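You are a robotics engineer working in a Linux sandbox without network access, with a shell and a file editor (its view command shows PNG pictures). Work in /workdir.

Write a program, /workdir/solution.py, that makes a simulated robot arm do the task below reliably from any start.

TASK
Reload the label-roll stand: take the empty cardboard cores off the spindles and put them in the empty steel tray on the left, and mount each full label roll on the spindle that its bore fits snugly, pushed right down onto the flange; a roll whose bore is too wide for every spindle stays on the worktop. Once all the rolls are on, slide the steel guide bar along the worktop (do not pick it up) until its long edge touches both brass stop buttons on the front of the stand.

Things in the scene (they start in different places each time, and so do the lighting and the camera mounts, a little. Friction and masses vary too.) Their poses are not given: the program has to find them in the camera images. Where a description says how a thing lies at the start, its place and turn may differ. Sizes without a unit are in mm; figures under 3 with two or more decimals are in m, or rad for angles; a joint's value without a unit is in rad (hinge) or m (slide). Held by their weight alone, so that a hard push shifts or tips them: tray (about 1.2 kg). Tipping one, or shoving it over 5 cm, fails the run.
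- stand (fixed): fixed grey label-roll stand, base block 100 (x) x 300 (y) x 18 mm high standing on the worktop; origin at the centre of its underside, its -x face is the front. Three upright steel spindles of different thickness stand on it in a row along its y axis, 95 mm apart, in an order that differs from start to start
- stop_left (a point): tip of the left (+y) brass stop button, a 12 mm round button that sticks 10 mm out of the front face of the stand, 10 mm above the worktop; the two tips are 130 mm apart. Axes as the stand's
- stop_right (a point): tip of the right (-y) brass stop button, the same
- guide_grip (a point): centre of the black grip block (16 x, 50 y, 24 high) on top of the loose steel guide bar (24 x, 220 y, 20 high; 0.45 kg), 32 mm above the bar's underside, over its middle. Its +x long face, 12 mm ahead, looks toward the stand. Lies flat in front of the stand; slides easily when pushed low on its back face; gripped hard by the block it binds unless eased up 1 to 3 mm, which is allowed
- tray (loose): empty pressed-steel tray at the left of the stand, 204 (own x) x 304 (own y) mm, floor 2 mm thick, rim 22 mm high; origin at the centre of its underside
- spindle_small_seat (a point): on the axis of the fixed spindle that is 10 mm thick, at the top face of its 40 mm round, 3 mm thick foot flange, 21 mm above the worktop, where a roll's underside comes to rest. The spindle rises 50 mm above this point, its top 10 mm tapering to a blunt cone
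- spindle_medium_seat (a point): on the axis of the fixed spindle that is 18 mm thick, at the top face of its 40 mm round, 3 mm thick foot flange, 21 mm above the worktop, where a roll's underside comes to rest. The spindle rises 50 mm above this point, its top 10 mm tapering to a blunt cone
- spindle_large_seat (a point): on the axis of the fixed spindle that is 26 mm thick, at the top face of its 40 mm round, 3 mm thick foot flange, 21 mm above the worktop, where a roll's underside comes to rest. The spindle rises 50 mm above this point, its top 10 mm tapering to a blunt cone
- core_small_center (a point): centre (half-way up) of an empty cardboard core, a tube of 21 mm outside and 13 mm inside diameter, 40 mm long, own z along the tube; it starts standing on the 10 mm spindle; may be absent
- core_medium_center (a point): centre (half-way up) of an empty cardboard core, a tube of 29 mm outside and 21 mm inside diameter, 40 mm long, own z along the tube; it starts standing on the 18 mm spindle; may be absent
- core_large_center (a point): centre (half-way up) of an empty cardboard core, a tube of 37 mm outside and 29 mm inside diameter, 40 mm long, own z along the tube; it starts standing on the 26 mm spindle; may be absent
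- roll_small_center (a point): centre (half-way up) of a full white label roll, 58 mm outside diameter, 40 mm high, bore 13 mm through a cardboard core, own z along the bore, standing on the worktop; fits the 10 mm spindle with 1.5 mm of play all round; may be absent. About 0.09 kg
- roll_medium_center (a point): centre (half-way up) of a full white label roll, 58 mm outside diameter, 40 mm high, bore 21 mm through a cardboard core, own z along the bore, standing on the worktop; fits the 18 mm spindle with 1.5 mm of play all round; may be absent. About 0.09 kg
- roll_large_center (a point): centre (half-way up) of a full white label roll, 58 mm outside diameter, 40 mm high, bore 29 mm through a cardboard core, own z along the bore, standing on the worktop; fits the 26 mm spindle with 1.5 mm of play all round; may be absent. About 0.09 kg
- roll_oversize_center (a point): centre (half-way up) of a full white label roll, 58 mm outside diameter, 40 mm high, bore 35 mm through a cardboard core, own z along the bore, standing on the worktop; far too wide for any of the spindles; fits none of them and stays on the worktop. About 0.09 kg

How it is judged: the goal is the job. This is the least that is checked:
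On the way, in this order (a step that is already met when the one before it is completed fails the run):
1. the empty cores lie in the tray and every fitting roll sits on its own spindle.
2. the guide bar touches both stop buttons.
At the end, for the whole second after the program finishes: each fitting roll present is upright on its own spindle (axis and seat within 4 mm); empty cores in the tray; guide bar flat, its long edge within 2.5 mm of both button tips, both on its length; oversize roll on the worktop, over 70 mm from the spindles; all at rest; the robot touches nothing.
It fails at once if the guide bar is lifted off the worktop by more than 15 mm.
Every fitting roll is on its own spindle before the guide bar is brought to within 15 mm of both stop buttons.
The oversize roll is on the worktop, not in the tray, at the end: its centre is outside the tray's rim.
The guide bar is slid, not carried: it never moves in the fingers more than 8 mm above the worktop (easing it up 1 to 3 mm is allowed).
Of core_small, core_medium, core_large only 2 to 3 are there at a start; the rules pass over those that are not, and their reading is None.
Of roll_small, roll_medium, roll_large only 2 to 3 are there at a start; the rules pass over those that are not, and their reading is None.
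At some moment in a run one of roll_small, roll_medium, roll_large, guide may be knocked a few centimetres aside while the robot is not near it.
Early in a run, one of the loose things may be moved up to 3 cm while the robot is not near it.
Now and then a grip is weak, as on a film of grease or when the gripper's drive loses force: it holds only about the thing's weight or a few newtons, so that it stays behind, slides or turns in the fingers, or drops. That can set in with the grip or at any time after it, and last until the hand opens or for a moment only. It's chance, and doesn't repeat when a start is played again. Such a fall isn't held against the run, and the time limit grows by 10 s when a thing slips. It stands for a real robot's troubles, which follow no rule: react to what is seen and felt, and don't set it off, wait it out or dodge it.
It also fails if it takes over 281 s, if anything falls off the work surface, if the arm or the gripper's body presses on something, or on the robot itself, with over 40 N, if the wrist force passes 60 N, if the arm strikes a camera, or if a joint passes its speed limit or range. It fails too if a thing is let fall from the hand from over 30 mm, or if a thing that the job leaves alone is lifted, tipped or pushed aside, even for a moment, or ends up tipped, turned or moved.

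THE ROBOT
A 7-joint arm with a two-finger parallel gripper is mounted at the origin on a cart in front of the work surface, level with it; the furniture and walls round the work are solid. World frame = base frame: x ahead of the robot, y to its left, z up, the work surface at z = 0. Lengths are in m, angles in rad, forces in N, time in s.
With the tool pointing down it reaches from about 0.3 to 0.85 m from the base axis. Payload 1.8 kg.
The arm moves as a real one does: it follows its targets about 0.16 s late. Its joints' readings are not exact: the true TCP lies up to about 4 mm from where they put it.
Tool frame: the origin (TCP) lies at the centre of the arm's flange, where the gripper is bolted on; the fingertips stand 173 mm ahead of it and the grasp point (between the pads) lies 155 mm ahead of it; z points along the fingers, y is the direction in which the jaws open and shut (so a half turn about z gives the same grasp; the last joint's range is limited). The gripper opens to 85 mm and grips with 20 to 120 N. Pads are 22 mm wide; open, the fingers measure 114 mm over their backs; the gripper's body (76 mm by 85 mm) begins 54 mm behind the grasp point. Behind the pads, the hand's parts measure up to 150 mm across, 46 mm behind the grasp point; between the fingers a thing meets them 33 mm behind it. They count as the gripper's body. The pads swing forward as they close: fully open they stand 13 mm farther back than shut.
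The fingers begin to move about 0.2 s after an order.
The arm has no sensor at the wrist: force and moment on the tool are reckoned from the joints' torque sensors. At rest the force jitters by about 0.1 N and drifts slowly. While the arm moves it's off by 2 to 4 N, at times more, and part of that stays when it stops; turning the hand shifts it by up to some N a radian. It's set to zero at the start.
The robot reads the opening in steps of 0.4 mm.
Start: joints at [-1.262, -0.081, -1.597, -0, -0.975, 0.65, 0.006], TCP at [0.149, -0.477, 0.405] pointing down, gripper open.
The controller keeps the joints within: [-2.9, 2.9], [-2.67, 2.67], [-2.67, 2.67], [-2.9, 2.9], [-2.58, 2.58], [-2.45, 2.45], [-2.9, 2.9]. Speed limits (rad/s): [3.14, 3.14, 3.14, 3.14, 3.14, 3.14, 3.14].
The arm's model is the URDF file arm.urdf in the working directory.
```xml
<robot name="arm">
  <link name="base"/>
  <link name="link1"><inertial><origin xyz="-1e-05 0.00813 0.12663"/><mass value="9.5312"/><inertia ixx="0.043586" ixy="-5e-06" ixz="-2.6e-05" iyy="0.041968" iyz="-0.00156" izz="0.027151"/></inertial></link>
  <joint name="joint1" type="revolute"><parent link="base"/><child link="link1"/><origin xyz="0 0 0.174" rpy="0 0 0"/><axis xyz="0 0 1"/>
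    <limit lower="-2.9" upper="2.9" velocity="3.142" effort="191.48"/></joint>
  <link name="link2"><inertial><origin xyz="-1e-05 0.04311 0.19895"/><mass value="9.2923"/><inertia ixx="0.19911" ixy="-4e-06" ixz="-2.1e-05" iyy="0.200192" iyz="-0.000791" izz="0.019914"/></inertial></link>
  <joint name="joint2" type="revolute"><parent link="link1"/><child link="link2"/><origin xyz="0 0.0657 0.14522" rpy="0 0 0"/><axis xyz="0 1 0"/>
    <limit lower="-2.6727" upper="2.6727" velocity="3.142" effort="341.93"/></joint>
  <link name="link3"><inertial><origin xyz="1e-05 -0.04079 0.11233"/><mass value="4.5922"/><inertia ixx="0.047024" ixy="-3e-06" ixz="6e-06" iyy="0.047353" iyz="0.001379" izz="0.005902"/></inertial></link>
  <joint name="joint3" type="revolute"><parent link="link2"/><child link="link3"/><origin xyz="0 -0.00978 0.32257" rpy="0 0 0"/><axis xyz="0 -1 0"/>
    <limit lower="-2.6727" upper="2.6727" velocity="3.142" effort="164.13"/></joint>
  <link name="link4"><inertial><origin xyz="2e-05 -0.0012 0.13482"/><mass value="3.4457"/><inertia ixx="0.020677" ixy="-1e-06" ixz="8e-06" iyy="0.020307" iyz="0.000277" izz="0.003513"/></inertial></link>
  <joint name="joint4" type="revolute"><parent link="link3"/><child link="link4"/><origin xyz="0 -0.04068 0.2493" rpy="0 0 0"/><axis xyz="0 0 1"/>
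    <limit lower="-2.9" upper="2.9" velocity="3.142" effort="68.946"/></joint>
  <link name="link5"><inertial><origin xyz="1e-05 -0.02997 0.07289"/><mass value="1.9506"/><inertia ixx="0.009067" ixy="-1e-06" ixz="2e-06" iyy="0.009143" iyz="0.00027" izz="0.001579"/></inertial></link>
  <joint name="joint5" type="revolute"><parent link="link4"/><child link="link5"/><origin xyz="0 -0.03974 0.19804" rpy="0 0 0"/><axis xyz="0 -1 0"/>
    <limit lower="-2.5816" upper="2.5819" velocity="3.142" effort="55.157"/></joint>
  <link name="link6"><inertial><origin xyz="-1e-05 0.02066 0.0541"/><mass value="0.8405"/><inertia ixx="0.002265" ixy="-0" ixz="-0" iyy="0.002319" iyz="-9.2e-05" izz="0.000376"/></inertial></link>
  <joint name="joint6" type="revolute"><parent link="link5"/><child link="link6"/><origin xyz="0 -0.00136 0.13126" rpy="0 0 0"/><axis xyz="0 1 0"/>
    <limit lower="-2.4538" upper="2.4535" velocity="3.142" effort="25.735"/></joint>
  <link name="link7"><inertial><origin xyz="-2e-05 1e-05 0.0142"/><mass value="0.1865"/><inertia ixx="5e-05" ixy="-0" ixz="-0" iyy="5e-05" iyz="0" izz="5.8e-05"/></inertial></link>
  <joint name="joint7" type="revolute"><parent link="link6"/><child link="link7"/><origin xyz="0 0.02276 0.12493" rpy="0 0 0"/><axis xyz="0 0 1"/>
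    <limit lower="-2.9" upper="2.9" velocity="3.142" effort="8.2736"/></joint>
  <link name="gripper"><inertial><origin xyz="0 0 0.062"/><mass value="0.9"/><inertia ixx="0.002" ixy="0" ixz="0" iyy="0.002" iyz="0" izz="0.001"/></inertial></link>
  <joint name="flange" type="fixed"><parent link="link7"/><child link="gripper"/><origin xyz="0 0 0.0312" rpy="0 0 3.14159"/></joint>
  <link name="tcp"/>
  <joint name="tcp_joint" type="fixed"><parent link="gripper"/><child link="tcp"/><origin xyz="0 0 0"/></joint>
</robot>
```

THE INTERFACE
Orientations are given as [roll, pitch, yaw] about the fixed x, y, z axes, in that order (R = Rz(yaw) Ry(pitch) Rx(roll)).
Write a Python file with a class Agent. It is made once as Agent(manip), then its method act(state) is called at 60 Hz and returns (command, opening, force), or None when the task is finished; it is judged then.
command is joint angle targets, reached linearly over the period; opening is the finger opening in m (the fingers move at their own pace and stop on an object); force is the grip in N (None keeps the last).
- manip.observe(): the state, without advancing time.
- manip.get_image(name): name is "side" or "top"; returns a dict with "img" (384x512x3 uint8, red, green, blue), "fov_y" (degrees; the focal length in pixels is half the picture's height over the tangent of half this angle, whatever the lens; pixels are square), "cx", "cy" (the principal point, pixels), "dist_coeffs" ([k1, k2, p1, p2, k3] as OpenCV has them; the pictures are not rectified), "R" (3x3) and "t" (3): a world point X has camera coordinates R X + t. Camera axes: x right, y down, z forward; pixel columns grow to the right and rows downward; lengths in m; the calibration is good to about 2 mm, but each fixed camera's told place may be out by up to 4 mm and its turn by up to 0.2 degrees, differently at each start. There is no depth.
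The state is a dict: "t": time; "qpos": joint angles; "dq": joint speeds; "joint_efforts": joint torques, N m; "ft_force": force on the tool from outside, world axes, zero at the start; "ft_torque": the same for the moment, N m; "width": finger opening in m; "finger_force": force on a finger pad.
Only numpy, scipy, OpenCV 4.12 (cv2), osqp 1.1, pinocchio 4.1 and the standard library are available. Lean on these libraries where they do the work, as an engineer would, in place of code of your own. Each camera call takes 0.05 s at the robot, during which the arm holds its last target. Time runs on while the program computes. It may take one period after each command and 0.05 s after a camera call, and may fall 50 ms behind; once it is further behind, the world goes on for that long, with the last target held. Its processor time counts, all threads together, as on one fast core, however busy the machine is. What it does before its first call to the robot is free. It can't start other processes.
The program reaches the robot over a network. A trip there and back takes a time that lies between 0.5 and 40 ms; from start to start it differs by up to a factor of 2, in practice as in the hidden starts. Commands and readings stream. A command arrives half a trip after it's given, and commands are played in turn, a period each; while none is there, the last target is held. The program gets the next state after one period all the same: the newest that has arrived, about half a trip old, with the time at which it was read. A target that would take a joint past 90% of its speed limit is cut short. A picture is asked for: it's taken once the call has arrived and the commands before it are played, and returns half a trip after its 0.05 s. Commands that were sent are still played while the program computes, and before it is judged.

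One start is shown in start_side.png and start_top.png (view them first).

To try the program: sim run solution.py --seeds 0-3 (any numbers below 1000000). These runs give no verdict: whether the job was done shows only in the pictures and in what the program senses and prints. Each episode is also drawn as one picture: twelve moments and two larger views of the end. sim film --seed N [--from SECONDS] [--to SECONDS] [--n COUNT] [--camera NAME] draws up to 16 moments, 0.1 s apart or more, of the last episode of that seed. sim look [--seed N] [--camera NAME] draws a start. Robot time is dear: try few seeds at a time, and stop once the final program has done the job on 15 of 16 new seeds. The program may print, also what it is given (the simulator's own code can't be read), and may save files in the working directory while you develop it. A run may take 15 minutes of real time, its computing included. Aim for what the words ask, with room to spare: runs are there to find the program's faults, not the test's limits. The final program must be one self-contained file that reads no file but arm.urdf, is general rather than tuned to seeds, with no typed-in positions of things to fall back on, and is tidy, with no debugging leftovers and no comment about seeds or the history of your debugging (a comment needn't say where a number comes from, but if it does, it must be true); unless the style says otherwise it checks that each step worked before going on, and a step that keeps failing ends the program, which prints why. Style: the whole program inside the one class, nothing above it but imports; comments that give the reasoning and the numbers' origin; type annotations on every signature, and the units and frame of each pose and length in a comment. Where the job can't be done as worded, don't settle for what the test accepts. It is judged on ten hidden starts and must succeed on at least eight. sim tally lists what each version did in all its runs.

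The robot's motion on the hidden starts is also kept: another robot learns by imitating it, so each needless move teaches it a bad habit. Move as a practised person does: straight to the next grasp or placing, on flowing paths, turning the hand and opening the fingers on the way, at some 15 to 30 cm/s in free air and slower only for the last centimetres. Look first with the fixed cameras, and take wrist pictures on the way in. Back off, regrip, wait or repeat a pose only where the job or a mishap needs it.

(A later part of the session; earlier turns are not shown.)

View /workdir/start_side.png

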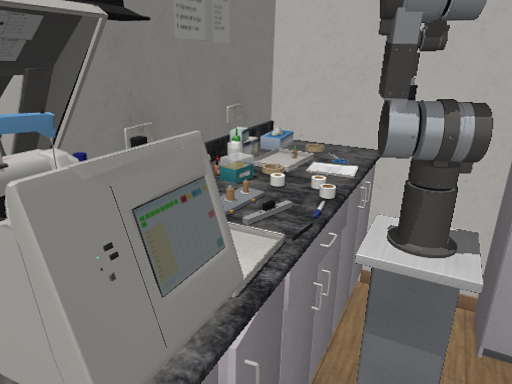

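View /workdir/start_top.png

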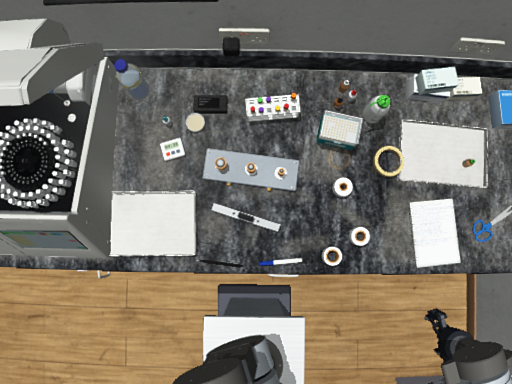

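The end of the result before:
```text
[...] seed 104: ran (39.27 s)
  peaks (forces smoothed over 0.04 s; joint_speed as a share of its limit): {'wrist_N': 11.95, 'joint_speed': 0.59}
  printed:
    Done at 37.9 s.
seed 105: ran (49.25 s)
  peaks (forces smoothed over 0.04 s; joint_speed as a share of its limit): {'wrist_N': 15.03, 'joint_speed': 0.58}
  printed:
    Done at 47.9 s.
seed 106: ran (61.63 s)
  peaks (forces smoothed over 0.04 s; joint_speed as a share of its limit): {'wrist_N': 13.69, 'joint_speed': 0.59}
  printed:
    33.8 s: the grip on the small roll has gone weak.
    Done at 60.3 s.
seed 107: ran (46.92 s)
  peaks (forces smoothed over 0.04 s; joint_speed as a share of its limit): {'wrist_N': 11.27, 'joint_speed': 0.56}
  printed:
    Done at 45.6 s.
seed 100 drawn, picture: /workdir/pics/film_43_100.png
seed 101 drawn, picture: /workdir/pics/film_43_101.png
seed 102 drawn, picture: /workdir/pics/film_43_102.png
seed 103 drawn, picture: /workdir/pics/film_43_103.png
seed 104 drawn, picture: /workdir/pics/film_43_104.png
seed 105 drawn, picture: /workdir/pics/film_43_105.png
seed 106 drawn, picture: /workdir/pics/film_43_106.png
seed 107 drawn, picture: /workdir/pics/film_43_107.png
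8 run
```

```bash
cd /workdir; sim run solution.py --seeds 108-115 | grep -v drawn; cat > dev/m.py <<'E'
import cv2,glob,sys,numpy as np,os
for k,seeds in enumerate((range(100,108),range(108,116))):
    ims=[]
    for s in seeds:
        im=cv2.imread(max(glob.glob(f'/workdir/pics/film_*_{s}.png'),key=os.path.getmtime))
        a=cv2.resize(im[780:990,130:500],None,fx=1.8,fy=1.8,interpolation=cv2.INTER_CUBIC)
        b=cv2.resize(im[850:990,820:950],(351,378),interpolation=cv2.INTER_CUBIC)
        cv2.putText(a,str(s),(5,25),0,.9,(0,255,0),2); ims.append(np.hstack([a,b]))
    cv2.imwrite(f'/workdir/dev/m{k}.png',np.vstack([np.hstack(ims[i:i+2]) for i in range(0,8,2)]))
E
python3 dev/m.py
```

View /workdir/dev/m0.png

View /workdir/dev/m1.png

```text
seed 108: ran (45.75 s)
  peaks (forces smoothed over 0.04 s; joint_speed as a share of its limit): {'wrist_N': 12.09, 'joint_speed': 0.57}
  printed:
    Done at 44.4 s.
seed 109: ran (42.29 s)
  peaks (forces smoothed over 0.04 s; joint_speed as a share of its limit): {'wrist_N': 19.63, 'joint_speed': 0.43}
  printed:
    5.1 s: the small core slipped out of the fingers.
    Done at 40.9 s.
seed 110: ran (54.87 s)
  peaks (forces smoothed over 0.04 s; joint_speed as a share of its limit): {'wrist_N': 12.47, 'joint_speed': 0.6}
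  printed:
    Done at 53.5 s.
seed 111: ran (61.05 s)
  peaks (forces smoothed over 0.04 s; joint_speed as a share of its limit): {'wrist_N': 13.83, 'joint_speed': 0.49}
  printed:
    25.8 s: the grip on the small roll has gone weak.
    Done at 59.7 s.
seed 112: ran (50.7 s)
  peaks (forces smoothed over 0.04 s; joint_speed as a share of its limit): {'wrist_N': 14.74, 'joint_speed': 0.45}
  printed:
    23.6 s: the grip on the small roll has gone weak.
    Done at 49.4 s.
seed 113: ran (39.98 s)
  peaks (forces smoothed over 0.04 s; joint_speed as a share of its limit): {'wrist_N': 13.04, 'joint_speed': 0.6}
  printed:
    Done at 38.6 s.
seed 114: ran (54.73 s)
  peaks (forces smoothed over 0.04 s; joint_speed as a share of its limit): {'wrist_N': 12.05, 'joint_speed': 0.47}
  printed:
    Done at 53.4 s.
seed 115: ran (40.63 s)
  peaks (forces smoothed over 0.04 s; joint_speed as a share of its limit): {'wrist_N': 12.23, 'joint_speed': 0.57}
  printed:
    Done at 39.3 s.
8 run
```

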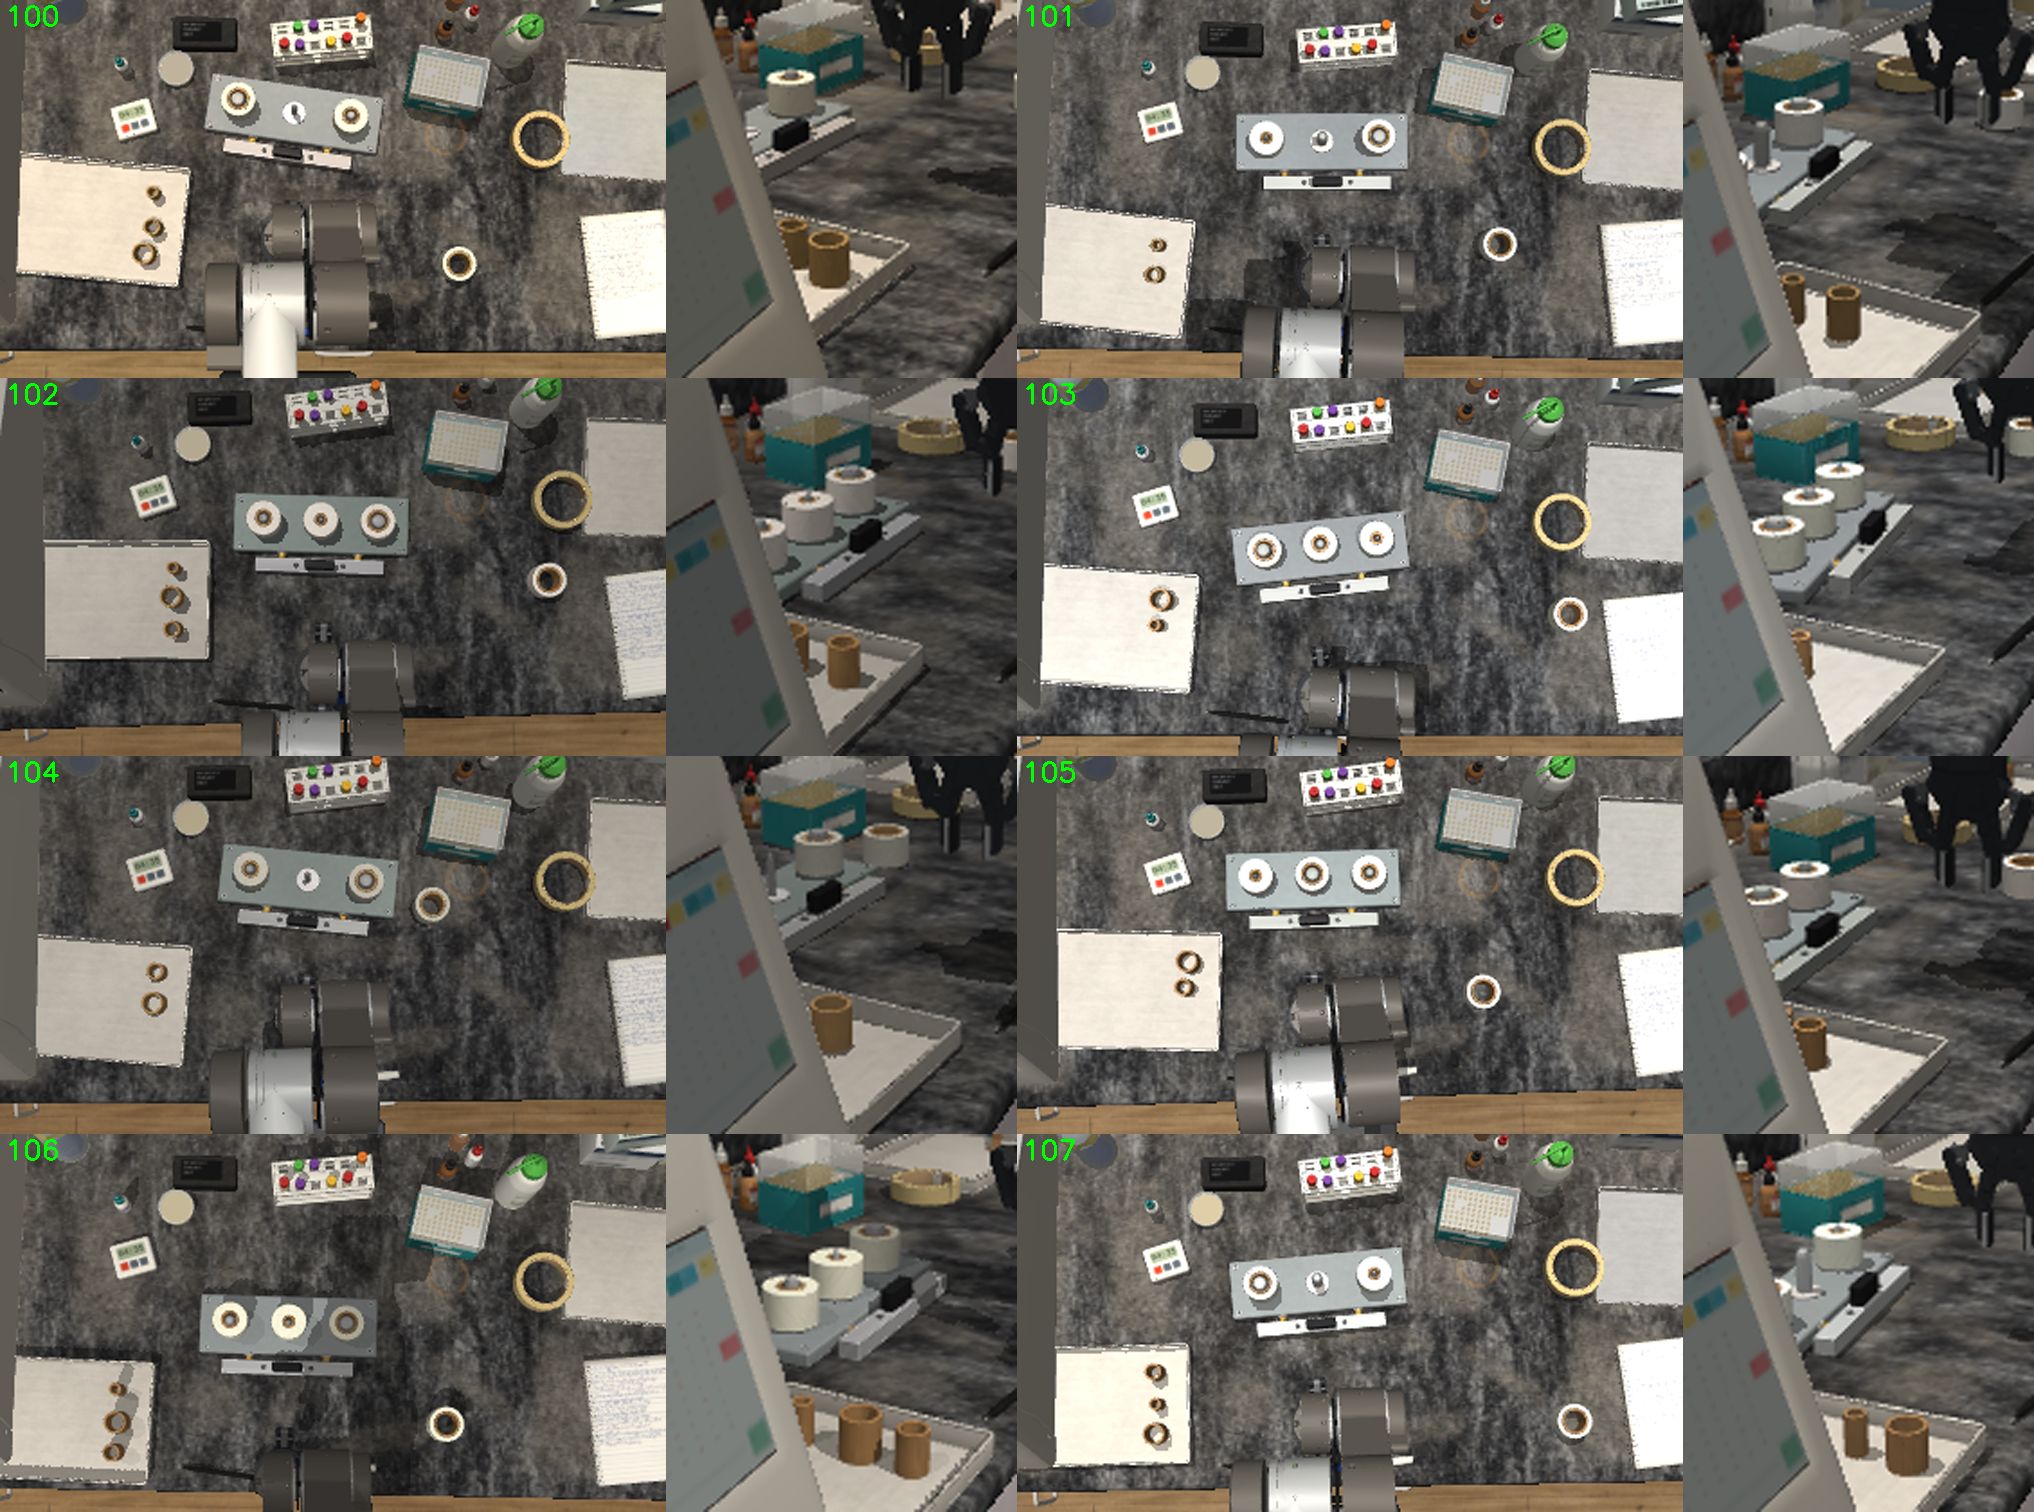

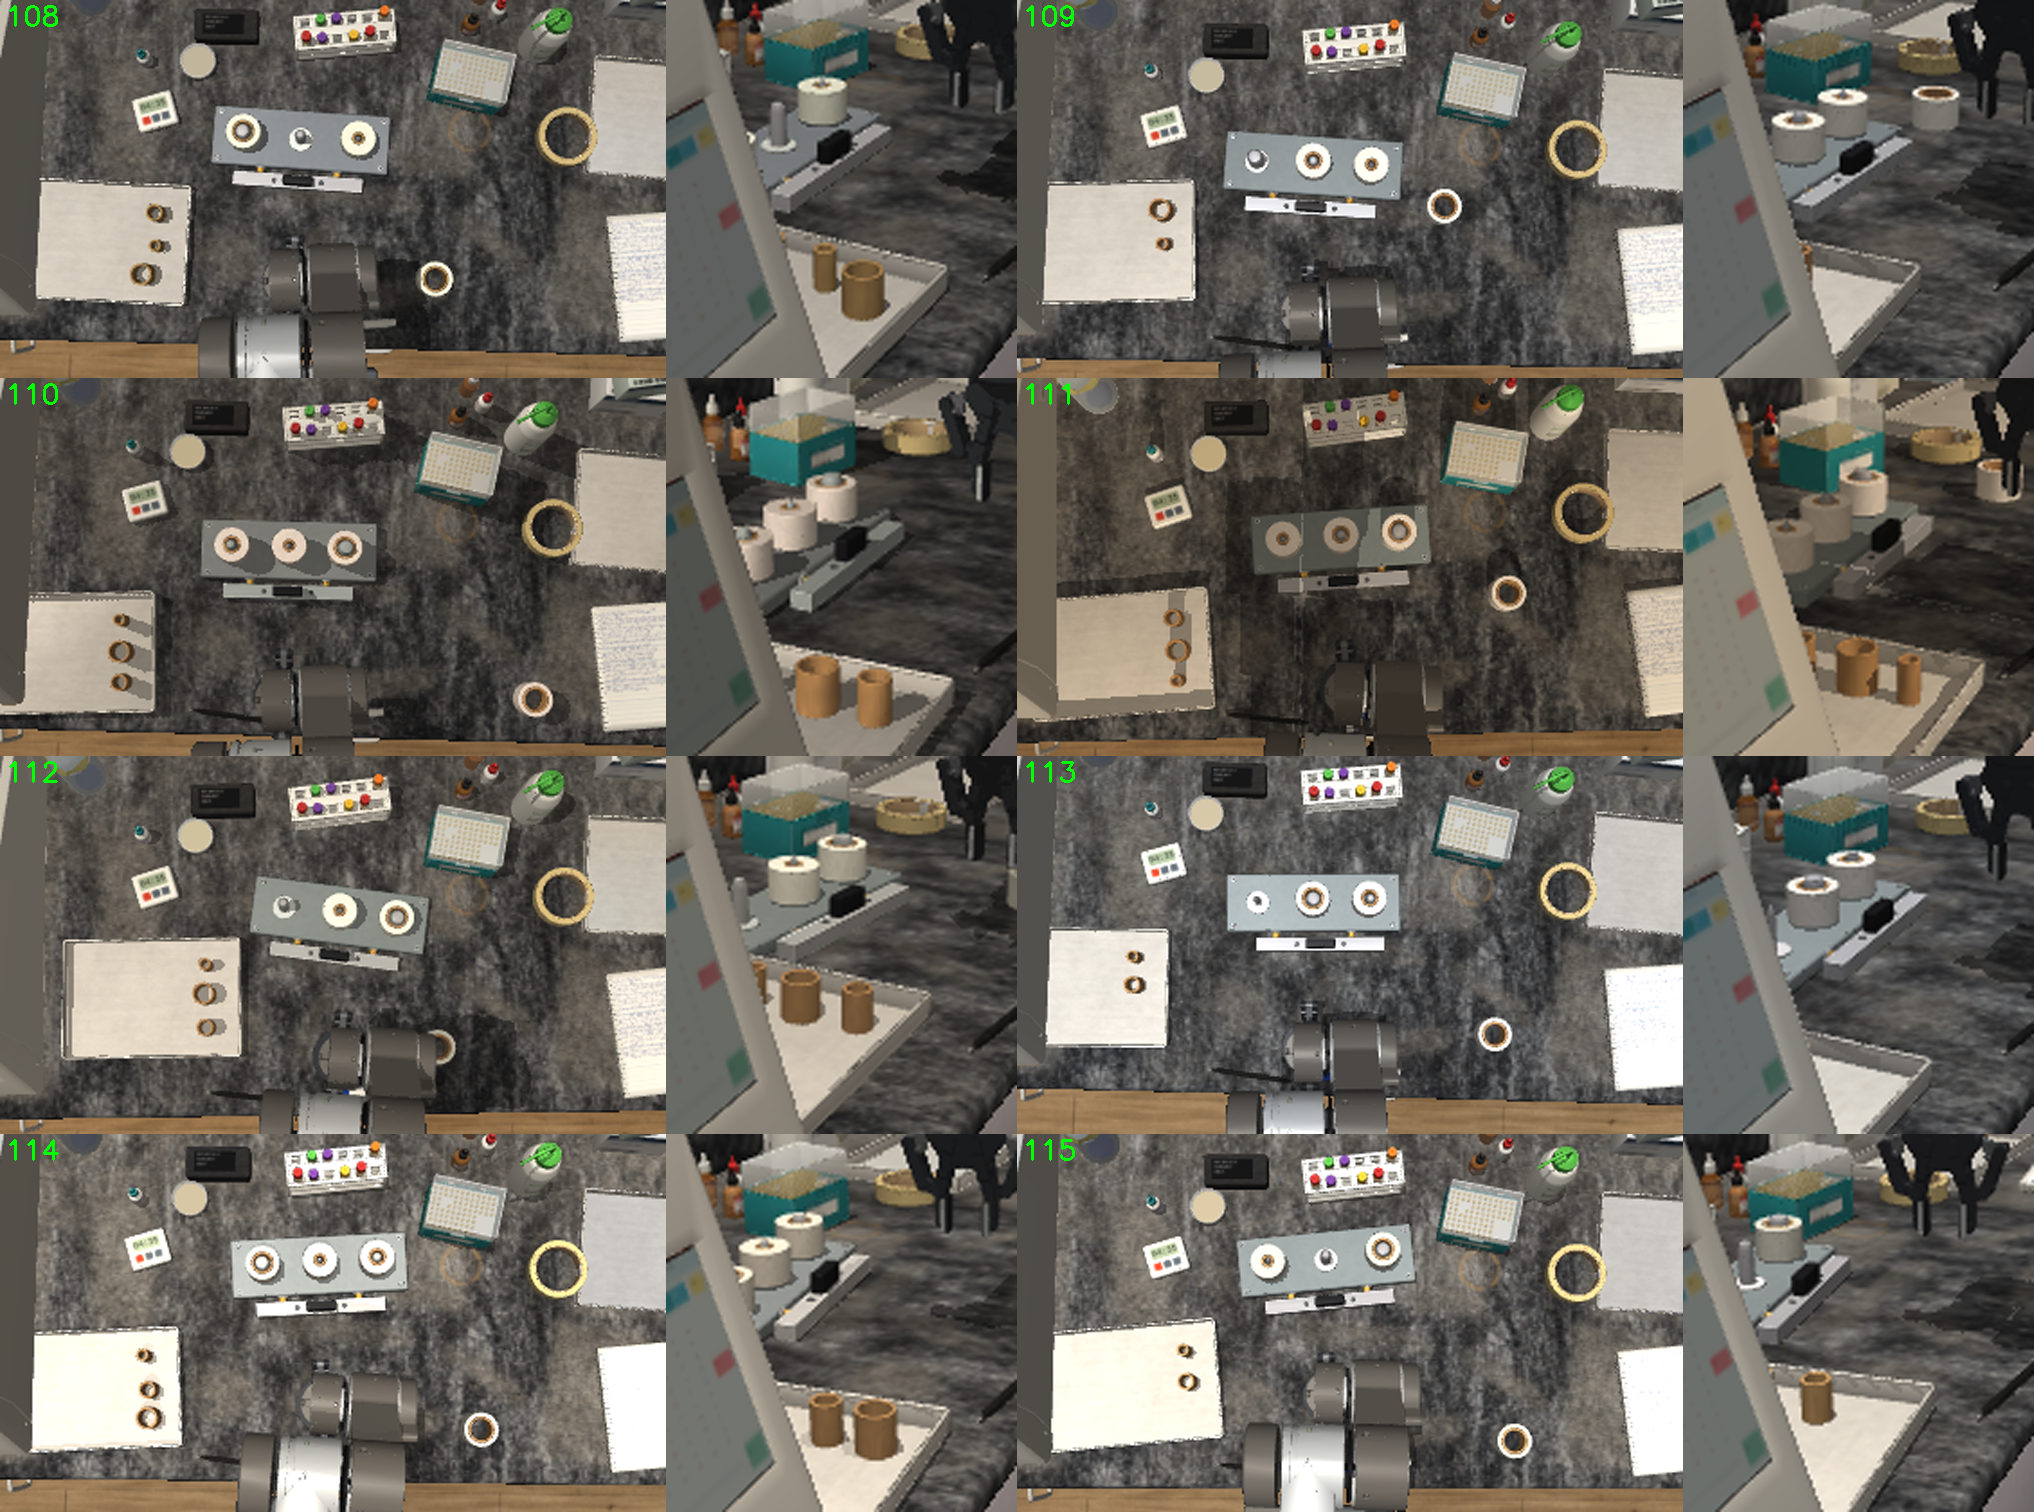

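```bash
cd /workdir; python3 - <<'E'
import pickle,glob,numpy as np
o=[]
for f in glob.glob('dev/log/*.pkl'):
    L,_=pickle.load(open(f,'rb')); m=(abs(L[:,16]-.0155)<.002)&(L[:,17]>10)&(L[:,7]<.06)
    if m.sum()>30: z=L[m,7]; o.append(round((z.max()-z[0])*1e3,1))
print(sorted(o))
E
sim tally | tail -30; grep -nE "seed|_note|open\(" solution.py
```

```text
[np.float64(0.3), np.float64(0.4), np.float64(0.5), np.float64(0.5), np.float64(0.5), np.float64(0.6), np.float64(0.7), np.float64(1.5), np.float64(1.6), np.float64(2.6), np.float64(3.1), np.float64(3.1), np.float64(3.2), np.float64(3.5), np.float64(3.5), np.float64(3.7), np.float64(3.8)]
version 1, dev/cap.py: 2 runs, on seeds 0-1; peak wrist force 0 N, highest fall 0 mm
version 2, dev/cap.py: 10 runs, on seeds 2-11; peak wrist force 0 N, highest fall 0 mm
version 3, dev/ident.py: 1 runs, on seeds 2; peak wrist force 23 N, highest fall 0 mm
version 4, dev/try.py: 2 runs, on seeds 0-1; peak wrist force 62 N, highest fall 0 mm
version 5, dev/try.py: 4 runs, on seeds 2-5; peak wrist force 38 N, highest fall 0 mm
version 6, dev/try.py: 6 runs, on seeds 6-11; peak wrist force 19 N, highest fall 0 mm
version 7, dev/try.py: 4 runs, on seeds 12-15; peak wrist force 14 N, highest fall 64 mm
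version 8, dev/try.py: 4 runs, on seeds 13,15-17; peak wrist force 13 N, highest fall 777 mm
version 9, dev/try.py: 2 runs, on seeds 18-19; peak wrist force 24 N, highest fall 1 mm
version 10, solution.py as it stands: 16 runs, on seeds 100-115; peak wrist force 23 N, highest fall 15 mm
```

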